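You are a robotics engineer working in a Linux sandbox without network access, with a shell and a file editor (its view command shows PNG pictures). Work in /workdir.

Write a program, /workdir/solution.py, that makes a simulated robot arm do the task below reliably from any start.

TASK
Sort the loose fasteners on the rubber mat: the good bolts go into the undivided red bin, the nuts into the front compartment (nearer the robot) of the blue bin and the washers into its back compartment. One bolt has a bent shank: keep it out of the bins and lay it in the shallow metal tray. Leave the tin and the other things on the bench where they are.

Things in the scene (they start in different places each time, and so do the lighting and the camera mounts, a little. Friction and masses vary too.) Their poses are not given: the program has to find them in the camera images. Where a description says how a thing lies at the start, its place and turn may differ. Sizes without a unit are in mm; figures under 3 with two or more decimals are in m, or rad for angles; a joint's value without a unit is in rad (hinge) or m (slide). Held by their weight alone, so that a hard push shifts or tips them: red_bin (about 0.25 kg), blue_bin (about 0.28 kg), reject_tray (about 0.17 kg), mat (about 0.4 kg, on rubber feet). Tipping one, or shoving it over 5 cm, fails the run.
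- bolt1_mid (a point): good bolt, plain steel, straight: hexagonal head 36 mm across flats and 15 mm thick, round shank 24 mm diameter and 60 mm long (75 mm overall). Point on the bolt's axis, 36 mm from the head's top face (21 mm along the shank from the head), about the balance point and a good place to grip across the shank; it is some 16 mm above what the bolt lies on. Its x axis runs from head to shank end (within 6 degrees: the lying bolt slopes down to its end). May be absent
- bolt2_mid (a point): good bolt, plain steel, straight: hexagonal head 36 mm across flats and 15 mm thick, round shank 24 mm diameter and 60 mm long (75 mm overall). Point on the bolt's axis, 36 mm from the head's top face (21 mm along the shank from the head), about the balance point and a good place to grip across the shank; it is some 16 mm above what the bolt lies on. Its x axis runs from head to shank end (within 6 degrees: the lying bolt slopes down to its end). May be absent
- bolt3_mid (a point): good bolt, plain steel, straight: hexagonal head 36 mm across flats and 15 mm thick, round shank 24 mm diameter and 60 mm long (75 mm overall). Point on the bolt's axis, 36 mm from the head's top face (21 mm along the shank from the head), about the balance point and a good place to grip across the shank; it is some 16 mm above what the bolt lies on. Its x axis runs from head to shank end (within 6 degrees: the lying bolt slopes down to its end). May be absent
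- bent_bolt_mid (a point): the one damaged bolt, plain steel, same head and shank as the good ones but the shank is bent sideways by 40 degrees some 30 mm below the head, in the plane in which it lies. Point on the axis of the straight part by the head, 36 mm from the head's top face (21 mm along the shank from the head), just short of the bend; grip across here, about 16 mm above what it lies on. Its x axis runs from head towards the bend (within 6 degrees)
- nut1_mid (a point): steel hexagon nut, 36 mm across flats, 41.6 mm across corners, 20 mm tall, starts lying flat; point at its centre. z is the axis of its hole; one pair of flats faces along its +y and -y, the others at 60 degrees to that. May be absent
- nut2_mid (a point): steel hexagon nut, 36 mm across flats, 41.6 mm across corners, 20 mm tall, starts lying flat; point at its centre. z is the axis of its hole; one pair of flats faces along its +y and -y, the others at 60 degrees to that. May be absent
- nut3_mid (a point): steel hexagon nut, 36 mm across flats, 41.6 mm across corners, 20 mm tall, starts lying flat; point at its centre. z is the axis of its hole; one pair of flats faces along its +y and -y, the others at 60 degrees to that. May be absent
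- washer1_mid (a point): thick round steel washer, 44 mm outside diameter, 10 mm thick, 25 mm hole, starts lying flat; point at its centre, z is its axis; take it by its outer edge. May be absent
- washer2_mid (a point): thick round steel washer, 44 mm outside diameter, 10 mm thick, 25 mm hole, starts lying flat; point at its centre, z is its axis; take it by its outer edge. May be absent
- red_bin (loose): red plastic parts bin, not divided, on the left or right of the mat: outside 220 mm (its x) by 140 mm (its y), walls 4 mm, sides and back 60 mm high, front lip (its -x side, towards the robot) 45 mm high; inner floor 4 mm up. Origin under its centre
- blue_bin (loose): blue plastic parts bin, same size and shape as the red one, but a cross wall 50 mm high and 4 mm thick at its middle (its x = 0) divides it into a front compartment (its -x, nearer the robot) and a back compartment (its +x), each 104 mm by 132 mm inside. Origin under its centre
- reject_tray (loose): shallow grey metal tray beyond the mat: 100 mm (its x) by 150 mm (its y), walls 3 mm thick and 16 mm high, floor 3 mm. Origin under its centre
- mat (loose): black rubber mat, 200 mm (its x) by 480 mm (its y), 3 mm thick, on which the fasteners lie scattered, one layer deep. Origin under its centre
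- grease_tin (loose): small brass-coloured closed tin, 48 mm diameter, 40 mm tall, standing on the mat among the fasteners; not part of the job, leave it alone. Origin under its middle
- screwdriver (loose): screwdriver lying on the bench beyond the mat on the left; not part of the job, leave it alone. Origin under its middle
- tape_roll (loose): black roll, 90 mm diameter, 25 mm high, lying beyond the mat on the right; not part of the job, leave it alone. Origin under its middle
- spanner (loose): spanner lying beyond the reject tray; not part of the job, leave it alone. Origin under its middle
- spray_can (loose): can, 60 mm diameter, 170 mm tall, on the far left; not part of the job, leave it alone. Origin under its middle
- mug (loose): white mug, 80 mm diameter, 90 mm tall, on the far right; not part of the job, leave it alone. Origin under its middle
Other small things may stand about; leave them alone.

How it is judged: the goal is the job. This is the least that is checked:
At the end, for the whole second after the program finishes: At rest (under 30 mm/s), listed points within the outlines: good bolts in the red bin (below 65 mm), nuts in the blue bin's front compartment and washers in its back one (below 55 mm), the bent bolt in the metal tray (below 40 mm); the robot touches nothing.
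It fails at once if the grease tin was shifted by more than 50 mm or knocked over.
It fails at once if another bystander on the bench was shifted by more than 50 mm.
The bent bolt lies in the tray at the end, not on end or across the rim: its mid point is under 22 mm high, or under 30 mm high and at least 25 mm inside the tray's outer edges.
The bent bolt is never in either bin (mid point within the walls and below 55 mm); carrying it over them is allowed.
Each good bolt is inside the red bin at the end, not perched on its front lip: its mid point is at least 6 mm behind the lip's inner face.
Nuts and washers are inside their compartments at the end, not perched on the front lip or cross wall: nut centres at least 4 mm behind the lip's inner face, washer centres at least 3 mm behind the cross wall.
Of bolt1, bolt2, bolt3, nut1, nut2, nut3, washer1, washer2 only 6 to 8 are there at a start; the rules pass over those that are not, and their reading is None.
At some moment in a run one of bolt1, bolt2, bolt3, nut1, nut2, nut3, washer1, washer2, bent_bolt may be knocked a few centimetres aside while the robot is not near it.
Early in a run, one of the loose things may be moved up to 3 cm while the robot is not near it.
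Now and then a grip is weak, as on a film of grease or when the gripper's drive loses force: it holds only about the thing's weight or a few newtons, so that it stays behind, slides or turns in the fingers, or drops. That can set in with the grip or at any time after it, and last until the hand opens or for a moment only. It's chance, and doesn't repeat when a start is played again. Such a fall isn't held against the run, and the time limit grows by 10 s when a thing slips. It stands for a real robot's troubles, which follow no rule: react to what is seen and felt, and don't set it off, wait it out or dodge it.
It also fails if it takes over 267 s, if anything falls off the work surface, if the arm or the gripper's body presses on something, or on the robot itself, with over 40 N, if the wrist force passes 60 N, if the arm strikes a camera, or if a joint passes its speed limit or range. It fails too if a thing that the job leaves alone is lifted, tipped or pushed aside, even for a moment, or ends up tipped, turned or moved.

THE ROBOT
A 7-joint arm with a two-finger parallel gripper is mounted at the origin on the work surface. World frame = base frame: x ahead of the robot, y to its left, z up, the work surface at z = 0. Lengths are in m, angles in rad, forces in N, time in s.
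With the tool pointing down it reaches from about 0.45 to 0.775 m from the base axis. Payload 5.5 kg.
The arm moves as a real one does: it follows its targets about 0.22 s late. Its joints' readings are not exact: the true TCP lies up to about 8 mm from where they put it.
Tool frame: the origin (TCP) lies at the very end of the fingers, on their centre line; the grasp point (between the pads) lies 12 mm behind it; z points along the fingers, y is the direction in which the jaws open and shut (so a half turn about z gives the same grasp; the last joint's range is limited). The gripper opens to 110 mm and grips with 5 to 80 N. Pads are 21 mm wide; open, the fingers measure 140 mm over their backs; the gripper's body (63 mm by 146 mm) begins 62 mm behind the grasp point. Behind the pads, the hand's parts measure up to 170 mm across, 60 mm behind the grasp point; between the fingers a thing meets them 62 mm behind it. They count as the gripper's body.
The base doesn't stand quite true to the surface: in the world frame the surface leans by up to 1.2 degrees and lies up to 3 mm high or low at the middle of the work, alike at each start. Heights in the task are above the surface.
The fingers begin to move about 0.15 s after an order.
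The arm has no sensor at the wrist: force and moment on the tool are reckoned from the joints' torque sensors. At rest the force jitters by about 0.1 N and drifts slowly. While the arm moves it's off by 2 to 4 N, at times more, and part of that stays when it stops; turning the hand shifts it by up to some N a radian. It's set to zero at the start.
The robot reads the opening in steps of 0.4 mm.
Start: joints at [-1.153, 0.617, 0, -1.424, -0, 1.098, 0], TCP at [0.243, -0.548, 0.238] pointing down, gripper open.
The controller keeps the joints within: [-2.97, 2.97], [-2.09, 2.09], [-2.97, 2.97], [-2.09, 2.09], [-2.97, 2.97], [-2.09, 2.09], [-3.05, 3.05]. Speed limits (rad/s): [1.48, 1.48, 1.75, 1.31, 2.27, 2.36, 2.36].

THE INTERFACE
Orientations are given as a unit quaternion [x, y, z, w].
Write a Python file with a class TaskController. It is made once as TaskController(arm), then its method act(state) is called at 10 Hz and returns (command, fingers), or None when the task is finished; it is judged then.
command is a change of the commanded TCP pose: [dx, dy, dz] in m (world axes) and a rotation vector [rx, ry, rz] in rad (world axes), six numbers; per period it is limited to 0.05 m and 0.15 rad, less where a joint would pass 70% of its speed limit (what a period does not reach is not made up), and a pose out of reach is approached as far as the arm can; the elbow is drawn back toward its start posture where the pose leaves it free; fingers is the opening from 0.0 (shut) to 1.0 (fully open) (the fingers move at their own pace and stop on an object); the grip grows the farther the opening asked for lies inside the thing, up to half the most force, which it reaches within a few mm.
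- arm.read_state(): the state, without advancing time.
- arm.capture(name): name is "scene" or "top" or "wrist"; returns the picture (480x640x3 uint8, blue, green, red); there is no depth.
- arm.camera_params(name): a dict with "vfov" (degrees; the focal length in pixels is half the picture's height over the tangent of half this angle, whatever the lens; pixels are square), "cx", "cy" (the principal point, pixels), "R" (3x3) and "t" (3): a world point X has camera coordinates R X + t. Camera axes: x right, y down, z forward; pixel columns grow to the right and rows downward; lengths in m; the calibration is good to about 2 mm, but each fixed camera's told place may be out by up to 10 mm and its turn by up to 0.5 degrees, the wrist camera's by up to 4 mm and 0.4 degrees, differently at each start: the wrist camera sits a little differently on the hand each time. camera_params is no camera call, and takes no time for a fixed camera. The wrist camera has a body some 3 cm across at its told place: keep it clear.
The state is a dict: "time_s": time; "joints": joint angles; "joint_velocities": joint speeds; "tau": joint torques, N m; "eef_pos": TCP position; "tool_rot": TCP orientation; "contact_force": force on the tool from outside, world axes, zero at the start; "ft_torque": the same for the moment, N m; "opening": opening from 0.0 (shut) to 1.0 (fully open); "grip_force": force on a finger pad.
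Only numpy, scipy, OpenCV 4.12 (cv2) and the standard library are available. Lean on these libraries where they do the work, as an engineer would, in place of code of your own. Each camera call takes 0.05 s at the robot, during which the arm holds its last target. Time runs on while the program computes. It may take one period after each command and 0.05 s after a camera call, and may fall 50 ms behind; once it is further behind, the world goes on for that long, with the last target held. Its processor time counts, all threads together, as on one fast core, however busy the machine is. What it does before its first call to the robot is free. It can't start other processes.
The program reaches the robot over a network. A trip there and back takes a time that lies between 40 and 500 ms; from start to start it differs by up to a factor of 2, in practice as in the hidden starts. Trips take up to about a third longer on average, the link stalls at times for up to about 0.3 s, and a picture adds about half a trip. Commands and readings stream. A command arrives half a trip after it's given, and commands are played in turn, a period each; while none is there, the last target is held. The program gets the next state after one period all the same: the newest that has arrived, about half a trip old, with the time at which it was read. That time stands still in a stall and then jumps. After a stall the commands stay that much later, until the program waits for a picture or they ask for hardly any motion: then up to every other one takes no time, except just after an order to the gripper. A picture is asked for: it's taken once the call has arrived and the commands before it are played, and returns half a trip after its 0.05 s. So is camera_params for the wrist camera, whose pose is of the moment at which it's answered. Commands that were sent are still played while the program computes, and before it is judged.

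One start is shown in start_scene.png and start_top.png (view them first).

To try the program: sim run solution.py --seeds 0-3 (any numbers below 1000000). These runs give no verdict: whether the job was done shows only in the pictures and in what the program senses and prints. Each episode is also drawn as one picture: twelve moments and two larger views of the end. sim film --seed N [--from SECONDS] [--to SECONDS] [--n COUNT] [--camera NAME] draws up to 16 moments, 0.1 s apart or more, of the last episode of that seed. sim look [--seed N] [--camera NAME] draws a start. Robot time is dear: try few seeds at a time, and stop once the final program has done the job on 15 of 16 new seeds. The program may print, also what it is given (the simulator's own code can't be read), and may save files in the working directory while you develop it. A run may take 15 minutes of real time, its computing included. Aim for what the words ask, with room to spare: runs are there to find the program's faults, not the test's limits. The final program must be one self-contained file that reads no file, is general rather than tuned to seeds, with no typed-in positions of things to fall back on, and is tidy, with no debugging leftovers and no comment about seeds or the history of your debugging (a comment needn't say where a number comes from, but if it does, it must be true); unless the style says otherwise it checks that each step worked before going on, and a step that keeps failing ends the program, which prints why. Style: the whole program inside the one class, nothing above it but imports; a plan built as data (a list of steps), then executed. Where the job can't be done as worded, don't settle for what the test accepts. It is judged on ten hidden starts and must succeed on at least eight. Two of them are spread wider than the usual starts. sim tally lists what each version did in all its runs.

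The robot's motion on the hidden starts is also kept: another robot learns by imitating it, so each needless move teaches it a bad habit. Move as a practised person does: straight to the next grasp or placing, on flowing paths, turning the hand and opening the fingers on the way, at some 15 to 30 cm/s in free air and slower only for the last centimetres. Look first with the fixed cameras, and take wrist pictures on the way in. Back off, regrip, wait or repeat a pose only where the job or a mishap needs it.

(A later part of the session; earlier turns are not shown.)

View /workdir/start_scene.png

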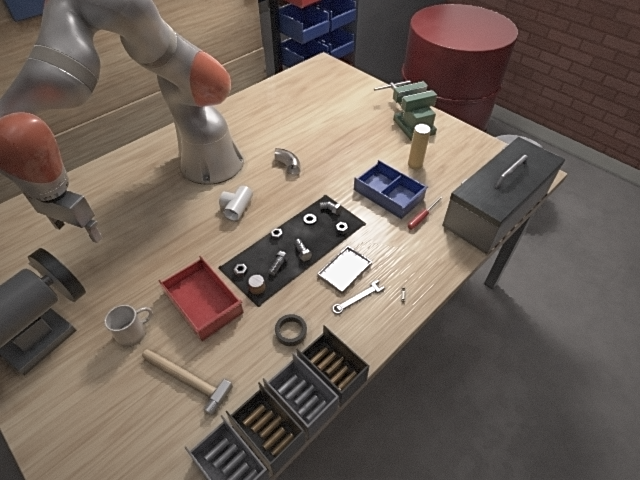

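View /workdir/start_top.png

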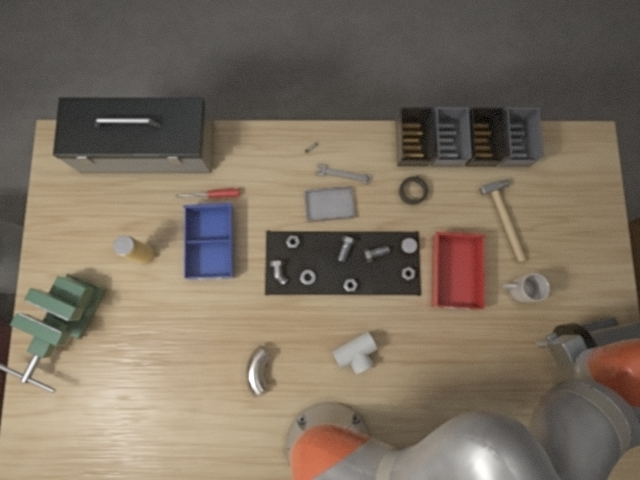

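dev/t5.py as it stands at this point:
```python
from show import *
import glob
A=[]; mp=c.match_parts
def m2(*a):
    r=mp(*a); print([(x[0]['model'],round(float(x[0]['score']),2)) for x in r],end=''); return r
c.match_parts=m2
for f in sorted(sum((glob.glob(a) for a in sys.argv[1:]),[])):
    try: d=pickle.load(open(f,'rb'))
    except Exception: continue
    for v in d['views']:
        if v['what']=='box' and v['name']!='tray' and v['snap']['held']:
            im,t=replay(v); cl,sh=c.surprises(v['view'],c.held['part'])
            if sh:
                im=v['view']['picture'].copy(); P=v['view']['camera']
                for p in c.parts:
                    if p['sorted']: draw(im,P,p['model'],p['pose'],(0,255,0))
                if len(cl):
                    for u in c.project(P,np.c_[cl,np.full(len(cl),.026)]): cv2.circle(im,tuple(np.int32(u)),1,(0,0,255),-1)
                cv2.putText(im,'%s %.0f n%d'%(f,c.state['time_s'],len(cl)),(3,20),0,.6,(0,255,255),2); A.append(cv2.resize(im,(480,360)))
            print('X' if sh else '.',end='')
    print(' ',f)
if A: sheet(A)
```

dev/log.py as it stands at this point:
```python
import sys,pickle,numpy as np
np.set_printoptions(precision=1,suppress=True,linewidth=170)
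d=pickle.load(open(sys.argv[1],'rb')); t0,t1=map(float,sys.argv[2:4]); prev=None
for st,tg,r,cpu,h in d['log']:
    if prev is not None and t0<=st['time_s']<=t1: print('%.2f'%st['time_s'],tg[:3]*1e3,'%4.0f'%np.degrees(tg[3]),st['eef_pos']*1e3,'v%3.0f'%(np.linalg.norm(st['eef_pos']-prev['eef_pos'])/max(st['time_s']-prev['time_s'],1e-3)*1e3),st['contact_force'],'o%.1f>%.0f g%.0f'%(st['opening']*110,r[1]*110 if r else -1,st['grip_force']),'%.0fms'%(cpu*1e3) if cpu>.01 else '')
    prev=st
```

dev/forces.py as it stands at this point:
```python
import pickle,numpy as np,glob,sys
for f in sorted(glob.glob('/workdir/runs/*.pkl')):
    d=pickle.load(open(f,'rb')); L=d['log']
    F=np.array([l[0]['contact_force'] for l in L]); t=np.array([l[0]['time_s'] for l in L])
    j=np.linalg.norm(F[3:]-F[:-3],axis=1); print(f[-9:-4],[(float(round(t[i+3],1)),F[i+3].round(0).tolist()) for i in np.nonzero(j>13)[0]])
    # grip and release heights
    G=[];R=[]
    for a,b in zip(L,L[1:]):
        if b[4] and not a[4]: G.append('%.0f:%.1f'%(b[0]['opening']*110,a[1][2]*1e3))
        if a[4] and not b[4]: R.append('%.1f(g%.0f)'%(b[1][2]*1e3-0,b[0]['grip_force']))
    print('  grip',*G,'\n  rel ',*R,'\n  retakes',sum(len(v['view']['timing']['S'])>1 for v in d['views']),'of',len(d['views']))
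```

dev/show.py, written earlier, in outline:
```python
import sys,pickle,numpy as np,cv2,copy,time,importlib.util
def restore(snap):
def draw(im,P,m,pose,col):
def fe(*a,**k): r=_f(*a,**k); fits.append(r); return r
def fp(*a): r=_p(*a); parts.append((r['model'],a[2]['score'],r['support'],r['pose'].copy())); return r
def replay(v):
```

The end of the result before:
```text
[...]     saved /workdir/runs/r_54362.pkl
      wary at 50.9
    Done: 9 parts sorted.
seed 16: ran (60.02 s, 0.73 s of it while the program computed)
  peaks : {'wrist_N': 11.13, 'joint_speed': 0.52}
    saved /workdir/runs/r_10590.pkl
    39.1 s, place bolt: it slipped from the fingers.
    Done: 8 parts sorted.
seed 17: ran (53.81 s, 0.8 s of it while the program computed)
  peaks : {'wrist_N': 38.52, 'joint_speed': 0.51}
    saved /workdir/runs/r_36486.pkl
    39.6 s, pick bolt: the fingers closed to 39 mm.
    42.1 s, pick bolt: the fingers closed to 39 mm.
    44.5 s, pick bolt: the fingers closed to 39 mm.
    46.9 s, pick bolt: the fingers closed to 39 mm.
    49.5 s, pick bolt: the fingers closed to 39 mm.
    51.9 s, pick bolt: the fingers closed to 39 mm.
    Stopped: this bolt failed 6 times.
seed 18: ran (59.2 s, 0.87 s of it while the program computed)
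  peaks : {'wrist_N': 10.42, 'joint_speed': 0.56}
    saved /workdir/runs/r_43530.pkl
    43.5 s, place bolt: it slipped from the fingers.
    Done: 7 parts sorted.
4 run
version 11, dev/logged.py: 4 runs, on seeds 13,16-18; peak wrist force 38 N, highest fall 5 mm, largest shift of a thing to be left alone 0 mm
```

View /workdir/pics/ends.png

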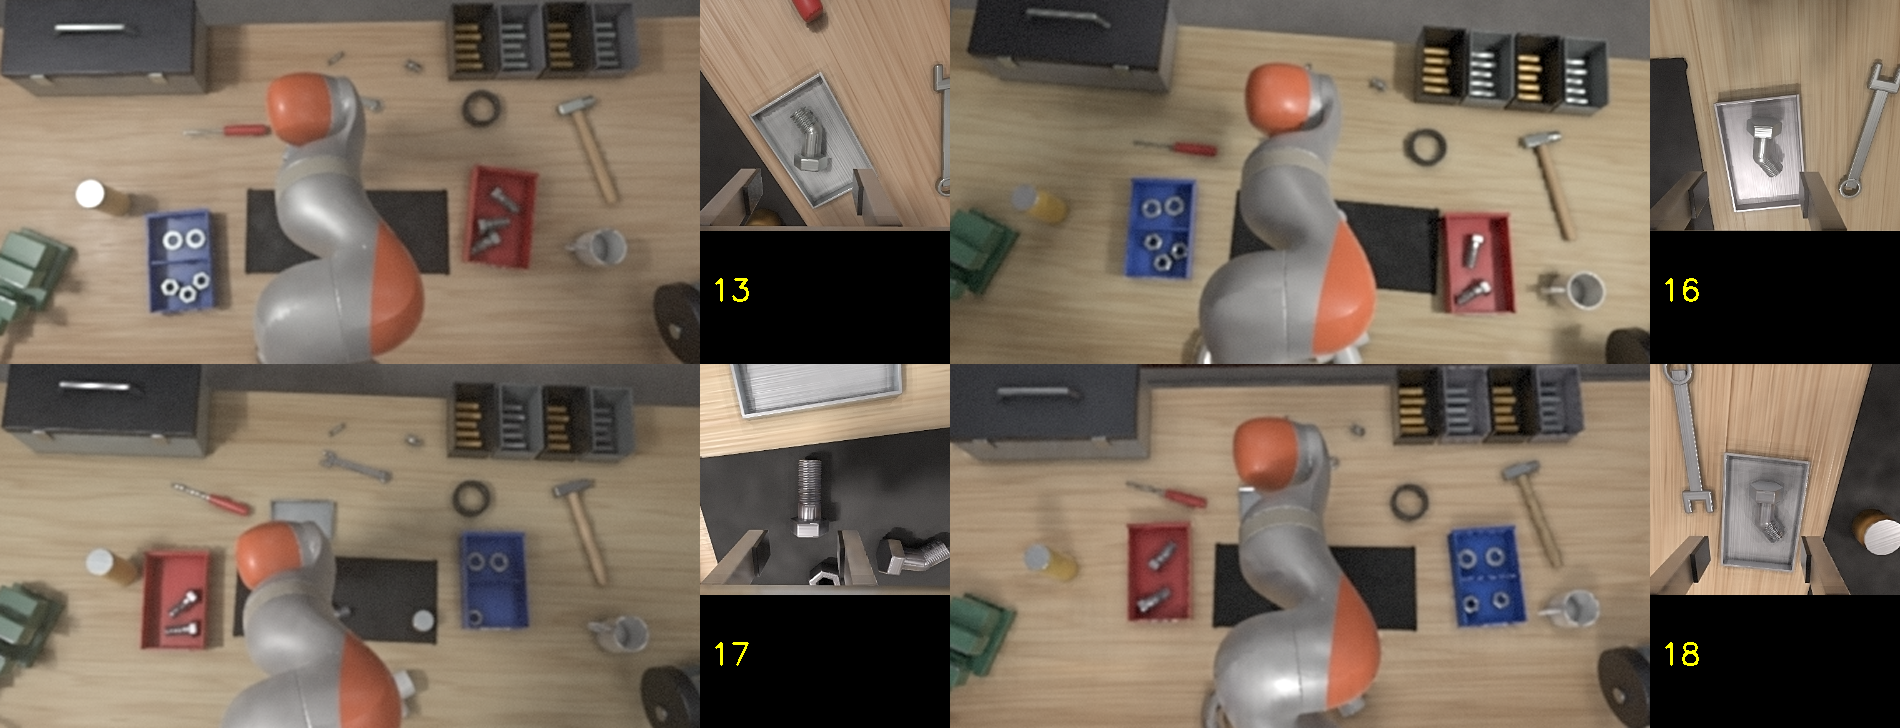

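```bash
cd /workdir && export OPENBLAS_NUM_THREADS=1; python3 dev/t5.py runs/r_54362.pkl; cp pics/a.png pics/b.png; python3 dev/show.py runs/r_36486.pkl 20 47;  python3 dev/log.py runs/r_36486.pkl 37.5 40;  python3 dev/forces.py 'runs/*.pkl'
```

View /workdir/pics/a.png

View /workdir/pics/b.png

```text
.[('bent 0', 0.61)].....[('bolt', 0.71)]X.  runs/r_54362.pkl
37.54 [535.7 155.8  99.6]  -11 [542.8  98.3 124.4] v229 [-0.2 -0.6  1.5] o52.0>52 g0 
37.64 [535.1 161.   86.9]  -10 [540.5 117.8 119.7] v202 [-1.4 -1.6  1.7] o52.0>52 g0 
37.74 [526.6 161.5  77.7]   -9 [538.6 134.  113.4] v175 [-1.7 -0.4  3.3] o52.0>52 g0 78ms
38.03 [521.2 161.8  65.2]   -8 [535.4 158.3  90.7] v114 [-2.   0.6  0.9] o52.0>52 g0 
38.13 [520.4 161.8  51.6]   -8 [534.1 160.   87.1] v 42 [0.4 0.5 1.6] o52.0>52 g0 
38.23 [520.4 161.8  39.5]   -8 [529.9 161.   80.6] v 78 [-1.4 -0.6  3.4] o52.0>52 g0 
38.33 [520.4 161.8  30.8]   -8 [525.3 161.5  71.1] v106 [-2.5 -0.3  3.5] o52.0>52 g0 
38.43 [520.4 161.8  24.5]   -8 [522.6 161.7  59.6] v118 [-1.1 -0.2  1.2] o52.0>52 g0 
38.53 [520.4 161.8  19.6]   -8 [521.3 161.8  48.1] v116 [-2.2  0.6  1.5] o52.0>52 g0 
38.63 [520.4 161.8  15.2]   -8 [520.8 161.9  38.1] v100 [-0.   0.   0.8] o52.0>52 g0 
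38.73 [520.4 161.8  15.2]   -8 [520.5 161.8  30.1] v 80 [-1.6  0.6  1.8] o52.0>52 g0 
38.83 [520.4 161.8  15.2]   -8 [520.4 161.8  23.9] v 62 [-1.7 -0.9  1.5] o52.0>52 g0 
38.93 [520.4 161.8  15.2]   -8 [520.3 161.8  19.2] v 47 [-1.8 -1.2  1.5] o52.0>0 g0 
39.03 [520.4 161.8  15.2]   -8 [520.3 161.8  16.8] v 24 [-1.1 -1.4  1.5] o52.0>0 g0 
39.13 [520.4 161.8  15.2]   -8 [520.3 161.8  15.8] v 10 [-1.1 -1.6  3. ] o52.0>0 g0 
39.23 [520.4 161.8  15.2]   -8 [520.4 161.8  15.5] v  4 [-1.3 -0.8  5.5] o38.7>52 g40 
39.33 [520.4 161.8  15.2]   -8 [520.4 161.9  15.4] v  1 [-1.7 -1.2  7.5] o38.7>52 g40 
39.43 [520.4 161.8  15.2]   -8 [520.4 161.9  15.4] v  0 [-1.8 -1.2  8.1] o38.7>52 g40 
39.49 [520.4 161.8  15.2]   -8 [520.4 161.8  15.3] v  1 [-0.1 -1.1  3.2] o46.0>52 g0 
39.63 [520.4 161.8  21.2]   -8 [520.4 161.8  15.3] v  0 [-0.2 -1.1  3.2] o51.7>52 g0 40ms
39.73 [520.4 161.8  33.5]   -8 [520.4 161.8  15.2] v  0 [-0.2 -1.1  3.1] o52.0>52 g0 
39.83 [520.4 161.8  47.5]   -8 [520.4 161.8  15.2] v  0 [-0.2 -1.1  3.1] o52.0>52 g0 
39.93 [520.4 161.8  61.3]   -8 [520.3 161.8  16.4] v 12 [-0.4 -0.8  1. ] o52.0>52 g0 
10590 [(11.6, [-2.0, -1.0, -5.0]), (17.9, [3.0, 1.0, -4.0])]
  grip 35:18.5 35:20.2 35:21.3 43:13.8 23:16.9 23:17.8 23:17.8 43:14.7 24:16.0 
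  rel  24.2(g18) 31.7(g18) 31.2(g17) 18.9(g24) 26.5(g20) 131.7(g0) 24.9(g20) 19.7(g24) 20.4(g17) 
  retakes 0 of 18
36486 [(13.9, [-5.0, -4.0, 39.0]), (14.3, [1.0, 0.0, -1.0])]
  grip 35:19.3 23:15.0 24:13.4 43:11.8 43:13.6 
  rel  27.4(g18) 17.1(g20) 18.6(g20) 22.4(g19) 22.8(g24) 
  retakes 0 of 16
43530 []
  grip 35:21.4 23:17.1 35:20.4 43:14.3 43:14.6 23:16.9 23:16.9 23:18.3 
  rel  28.9(g17) 22.0(g20) 33.3(g17) 22.0(g23) 23.6(g24) 110.2(g0) 21.7(g20) 21.1(g19) 
  retakes 3 of 16
54362 []
  grip 35:19.0 35:18.6 43:14.7 43:13.9 23:17.5 23:18.5 23:16.7 35:21.7 23:16.1 
  rel  25.0(g18) 29.3(g18) 19.2(g24) 20.4(g24) 26.1(g20) 23.1(g20) 27.0(g20) 31.3(g17) 20.7(g22) 
  retakes 3 of 19
Traceback (most recent call last):
  File "/workdir/dev/show.py", line 40, in <module>
    sheet([replay(v)[0] for v in d['views'] if t0<=v['snap']['state']['time_s']<=t1][:20])
           ~~~~~~^^^
  File "/workdir/dev/show.py", line 28, in replay
    txt=['%s>%s d%s %s'%(m0,part['model'],np.round((part['pose']-p0)*1e3).astype(int),'HOME'*part['sorted'])]
                                                                                      ~~~~~~^~~~~~~~~~~~~~~
TypeError: can't multiply sequence by non-int of type 'numpy.bool'
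```

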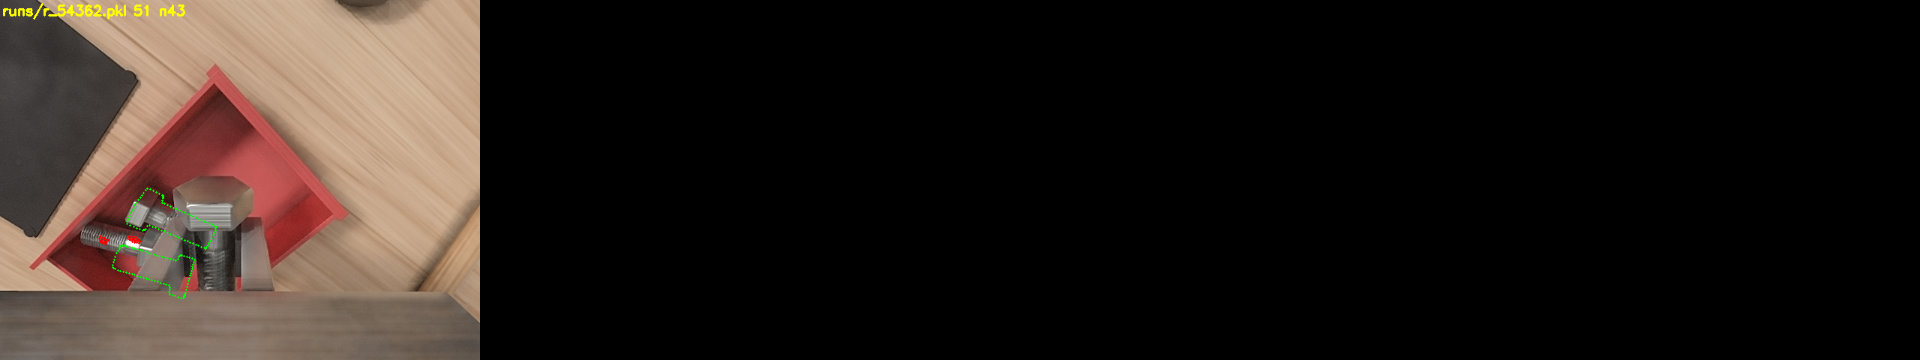

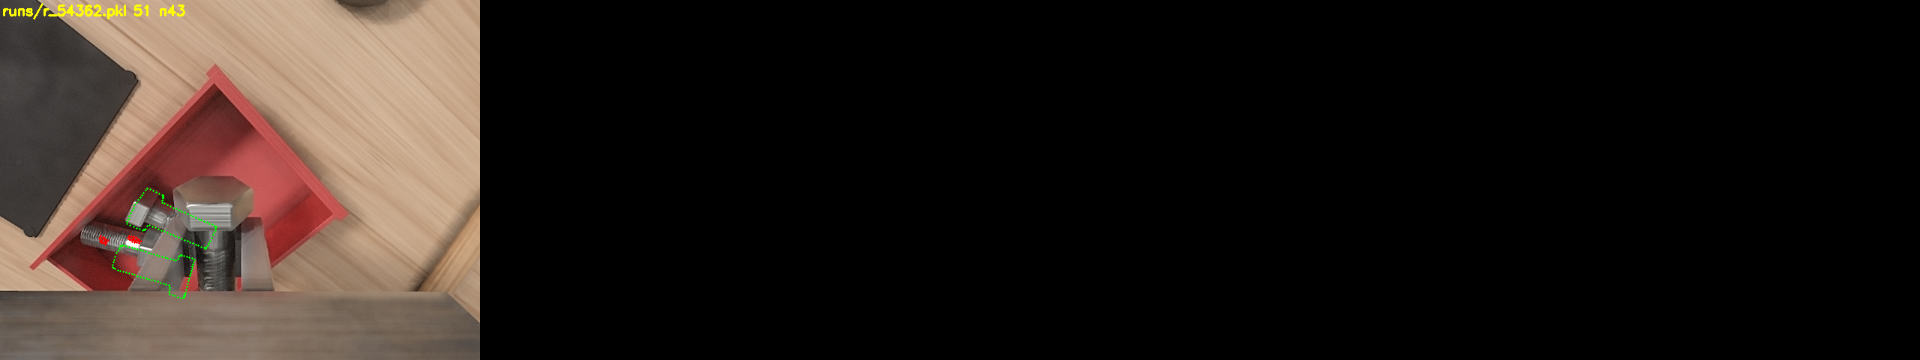

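```bash
cd /workdir && export OPENBLAS_NUM_THREADS=1; sed -i "s/'HOME'\*part\['sorted'\]/'HOME'*bool(part['sorted'])/" dev/show.py; python3 dev/show.py runs/r_36486.pkl 0 47;  python3 dev/log.py runs/r_36486.pkl 12.6 14.4; python3 - <<'E'
import sys; sys.path.insert(0,'dev')
from show import *
d=pickle.load(open('runs/r_36486.pkl','rb'))
for v in d['views']:
    restore(v['snap']); print('%.1f'%c.state['time_s'],v['what'],np.linalg.solve(c.floor_information,c.floor_evidence)*1e3,[ (round(c.floor(c.things[n]['pose'])*1e3,1),round(c.floor_doubt(c.things[n]['pose'])*1e3,1)) for n in('red','mat','blue')])
E
```

View /workdir/pics/a.png

```text
12.65 [399.7 394.   79.3]  -83 [415.4 362.  116.1] v182 [ 1.6 -0.1 -0.8] o23.2>0 g40 34ms
12.90 [398.9 394.3  65.8]  -83 [406.6 387.   96.3] v133 [ 1.3  0.6 -3. ] o23.2>0 g40 
13.00 [398.9 394.3  52.3]  -83 [404.9 390.3  91. ] v 64 [ 2.1 -0.7 -0.6] o23.2>0 g40 
13.10 [398.9 394.3  40.7]  -83 [402.2 392.4  83.4] v 83 [ 2.   0.4 -0.8] o23.2>23 g40 
13.20 [398.9 394.3  32.3]  -83 [400.4 393.5  72.9] v108 [0.6 0.9 0.1] o23.2>23 g40 
13.29 [398.9 394.3  26.2]  -83 [399.6 394.   61.9] v120 [ 1.9  0.1 -1.1] o23.2>23 g40 
13.40 [398.9 394.3  21.3]  -83 [399.1 394.2  49.2] v117 [ 1.2 -0.5 -1.6] o23.5>23 g22 
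13.50 [398.9 394.3  17.1]  -83 [398.9 394.2  39.4] v 98 [0.9 1.8 0.2] o23.5>23 g20 
13.60 [398.9 394.3  17.1]  -83 [398.9 394.2  31.6] v 78 [ 0.4 -0.3 -3.6] o23.5>23 g20 
13.70 [398.9 394.3  17.1]  -83 [398.8 394.2  25.5] v 61 [ 1.6  0.3 -2.2] o23.5>23 g20 
13.79 [398.9 394.3  17.1]  -83 [398.8 394.2  21.2] v 47 [0.  0.8 4.6] o23.5>30 g20 
13.90 [398.9 394.3  17.1]  -83 [399.1 394.6  19.3] v 18 [-5.4 -4.1 38.9] o23.5>30 g20 41ms
14.13 [398.9 394.3  23.7]  -83 [398.9 394.3  17.3] v  9 [0.9 0.2 0.4] o29.5>30 g0 14ms
14.23 [398.9 394.3  37.7]  -83 [398.9 394.3  17.2] v  1 [0.6 0.4 0.5] o30.2>30 g0 
14.33 [398.9 394.3  59.2]  -83 [398.8 394.2  18. ] v  8 [ 0.9  0.  -0.9] o30.2>30 g0 
3.0 locate [0. 0. 0.] [(np.float64(0.0), np.float64(9.7)), (np.float64(0.0), np.float64(8.0)), (np.float64(0.0), np.float64(9.7))]
5.7 box [ 4.123  1.075 -2.872] [(np.float64(3.0), np.float64(8.2)), (np.float64(4.1), np.float64(3.6)), (np.float64(5.2), np.float64(3.6))]
8.9 locate [ 4.123  1.075 -2.872] [(np.float64(3.0), np.float64(8.2)), (np.float64(4.1), np.float64(3.6)), (np.float64(5.2), np.float64(3.5))]
12.8 box [ 4.123  1.075 -2.872] [(np.float64(3.0), np.float64(8.2)), (np.float64(4.1), np.float64(3.6)), (np.float64(5.2), np.float64(3.6))]
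15.9 locate [ 2.892  1.796 -7.956] [(np.float64(-0.1), np.float64(1.9)), (np.float64(2.9), np.float64(1.8)), (np.float64(5.9), np.float64(3.1))]
18.9 box [ 4.383  9.572 -5.547] [(np.float64(2.1), np.float64(1.5)), (np.float64(4.4), np.float64(1.6)), (np.float64(6.9), np.float64(3.1))]
21.9 locate [ 4.383  9.572 -5.547] [(np.float64(2.0), np.float64(1.5)), (np.float64(4.4), np.float64(1.6)), (np.float64(6.9), np.float64(3.1))]
26.4 box [ 4.691 11.205 -5.039] [(np.float64(2.5), np.float64(1.4)), (np.float64(4.7), np.float64(1.5)), (np.float64(7.1), np.float64(3.1))]
30.0 locate [ 4.691 11.205 -5.039] [(np.float64(2.5), np.float64(1.4)), (np.float64(4.7), np.float64(1.5)), (np.float64(7.1), np.float64(3.1))]
33.8 box [ 5.631  8.597 -7.899] [(np.float64(2.4), np.float64(1.4)), (np.float64(5.6), np.float64(1.1)), (np.float64(8.9), np.float64(2.3))]
37.9 locate [ 4.961 10.789 -4.62 ] [(np.float64(2.9), np.float64(1.3)), (np.float64(5.0), np.float64(0.9)), (np.float64(7.1), np.float64(1.5))]
40.4 locate [ 4.961 10.789 -4.62 ] [(np.float64(2.9), np.float64(1.3)), (np.float64(5.0), np.float64(0.9)), (np.float64(7.2), np.float64(1.5))]
42.9 locate [ 4.961 10.789 -4.62 ] [(np.float64(2.9), np.float64(1.3)), (np.float64(5.0), np.float64(0.9)), (np.float64(7.2), np.float64(1.5))]
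45.2 locate [ 4.961 10.789 -4.62 ] [(np.float64(2.9), np.float64(1.3)), (np.float64(5.0), np.float64(0.9)), (np.float64(7.2), np.float64(1.5))]
47.8 locate [ 4.961 10.789 -4.62 ] [(np.float64(2.9), np.float64(1.3)), (np.float64(5.0), np.float64(0.9)), (np.float64(7.2), np.float64(1.5))]
50.2 locate [ 4.961 10.789 -4.62 ] [(np.float64(2.9), np.float64(1.3)), (np.float64(5.0), np.float64(0.9)), (np.float64(7.2), np.float64(1.5))]
```

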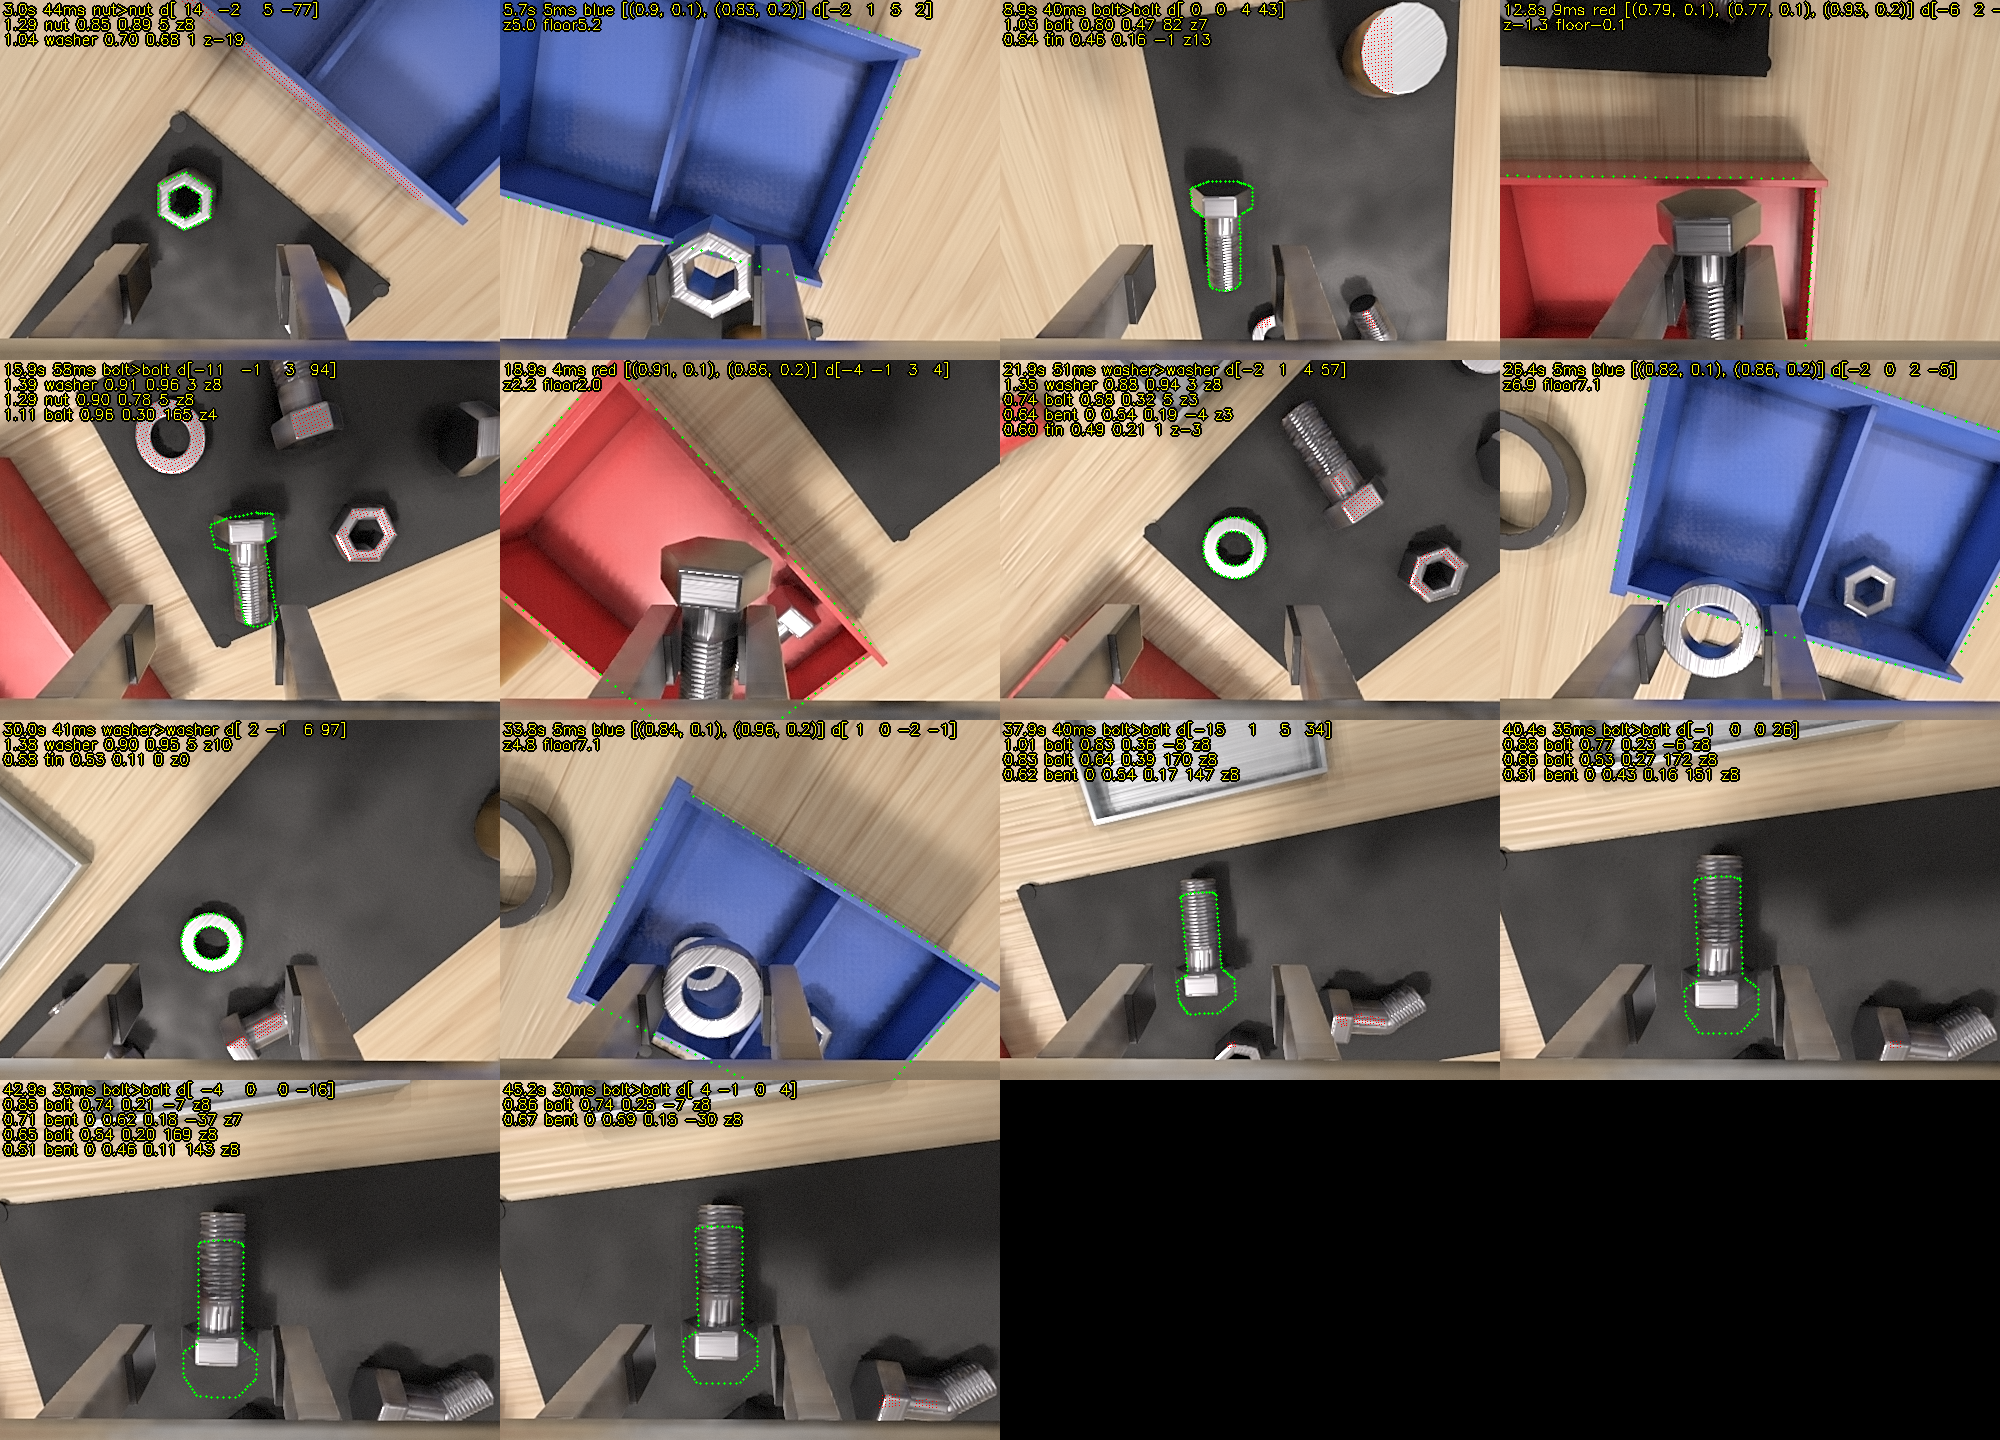

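```bash
cd /workdir && export OPENBLAS_NUM_THREADS=1; cat > dev/axial.py <<'E'
from show import *
import glob,os
if not os.path.exists('data/bolts.pkl'):
    V=[]
    for f in sorted(glob.glob('runs/*.pkl')+glob.glob('old/*.pkl')+glob.glob('inj/*.pkl')):
        try: d=pickle.load(open(f,'rb'))
        except Exception: continue
        for v in d['views']:
            if v['what']=='locate' and 'out' in v and v['radius']<.1:
                restore(v['snap']); p=c.parts[v['i']]
                if c.kind(p) in('bent','bolt') and not c.within(p['pose'],'tray',.03): V.append(v)
    pickle.dump(V,open('data/bolts.pkl','wb'))
V=pickle.load(open('data/bolts.pkl','rb')); print(len(V)); A=[]; out=[]
old=pickle.load(open('data/ax0.pkl','rb')) if os.path.exists('data/ax0.pkl') else None
for k,v in enumerate(V):
    im,t=replay(v); p=c.parts[v['i']]; P=v['view']['camera']; im=v['view']['picture'].copy(); out.append(p['pose'].copy())
    im=cv2.LUT(im,np.uint8(255*(np.arange(256)/255)**.7))
    u=np.int32(c.project(P,c.placed(np.array([[.004,0,.016]]),p['pose']))[0]); a,b=c.outline(P,c.models[p['model']],p['pose'],.004)
    for q in c.project(P,c.placed(a,p['pose'])): cv2.circle(im,tuple(np.int32(np.round(q))),1,(0,255,0),-1)
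    im=cv2.getRectSubPix(im,(170,240),(float(u[0]),float(u[1]))); d=c.relative(p['pose'],old[k]) if old else np.zeros(4)
    cv2.putText(im,'%d %.2f %+.0f'%(k,p['merit'] if 'merit' in p else 0,d[0]*1e3),(2,12),0,.45,(0,255,255)); A.append(im)
if not old: pickle.dump(out,open('data/ax0.pkl','wb'))
sheet(A,n=12)
E
python3 dev/axial.py
```

View /workdir/pics/a.png

```text
72
```

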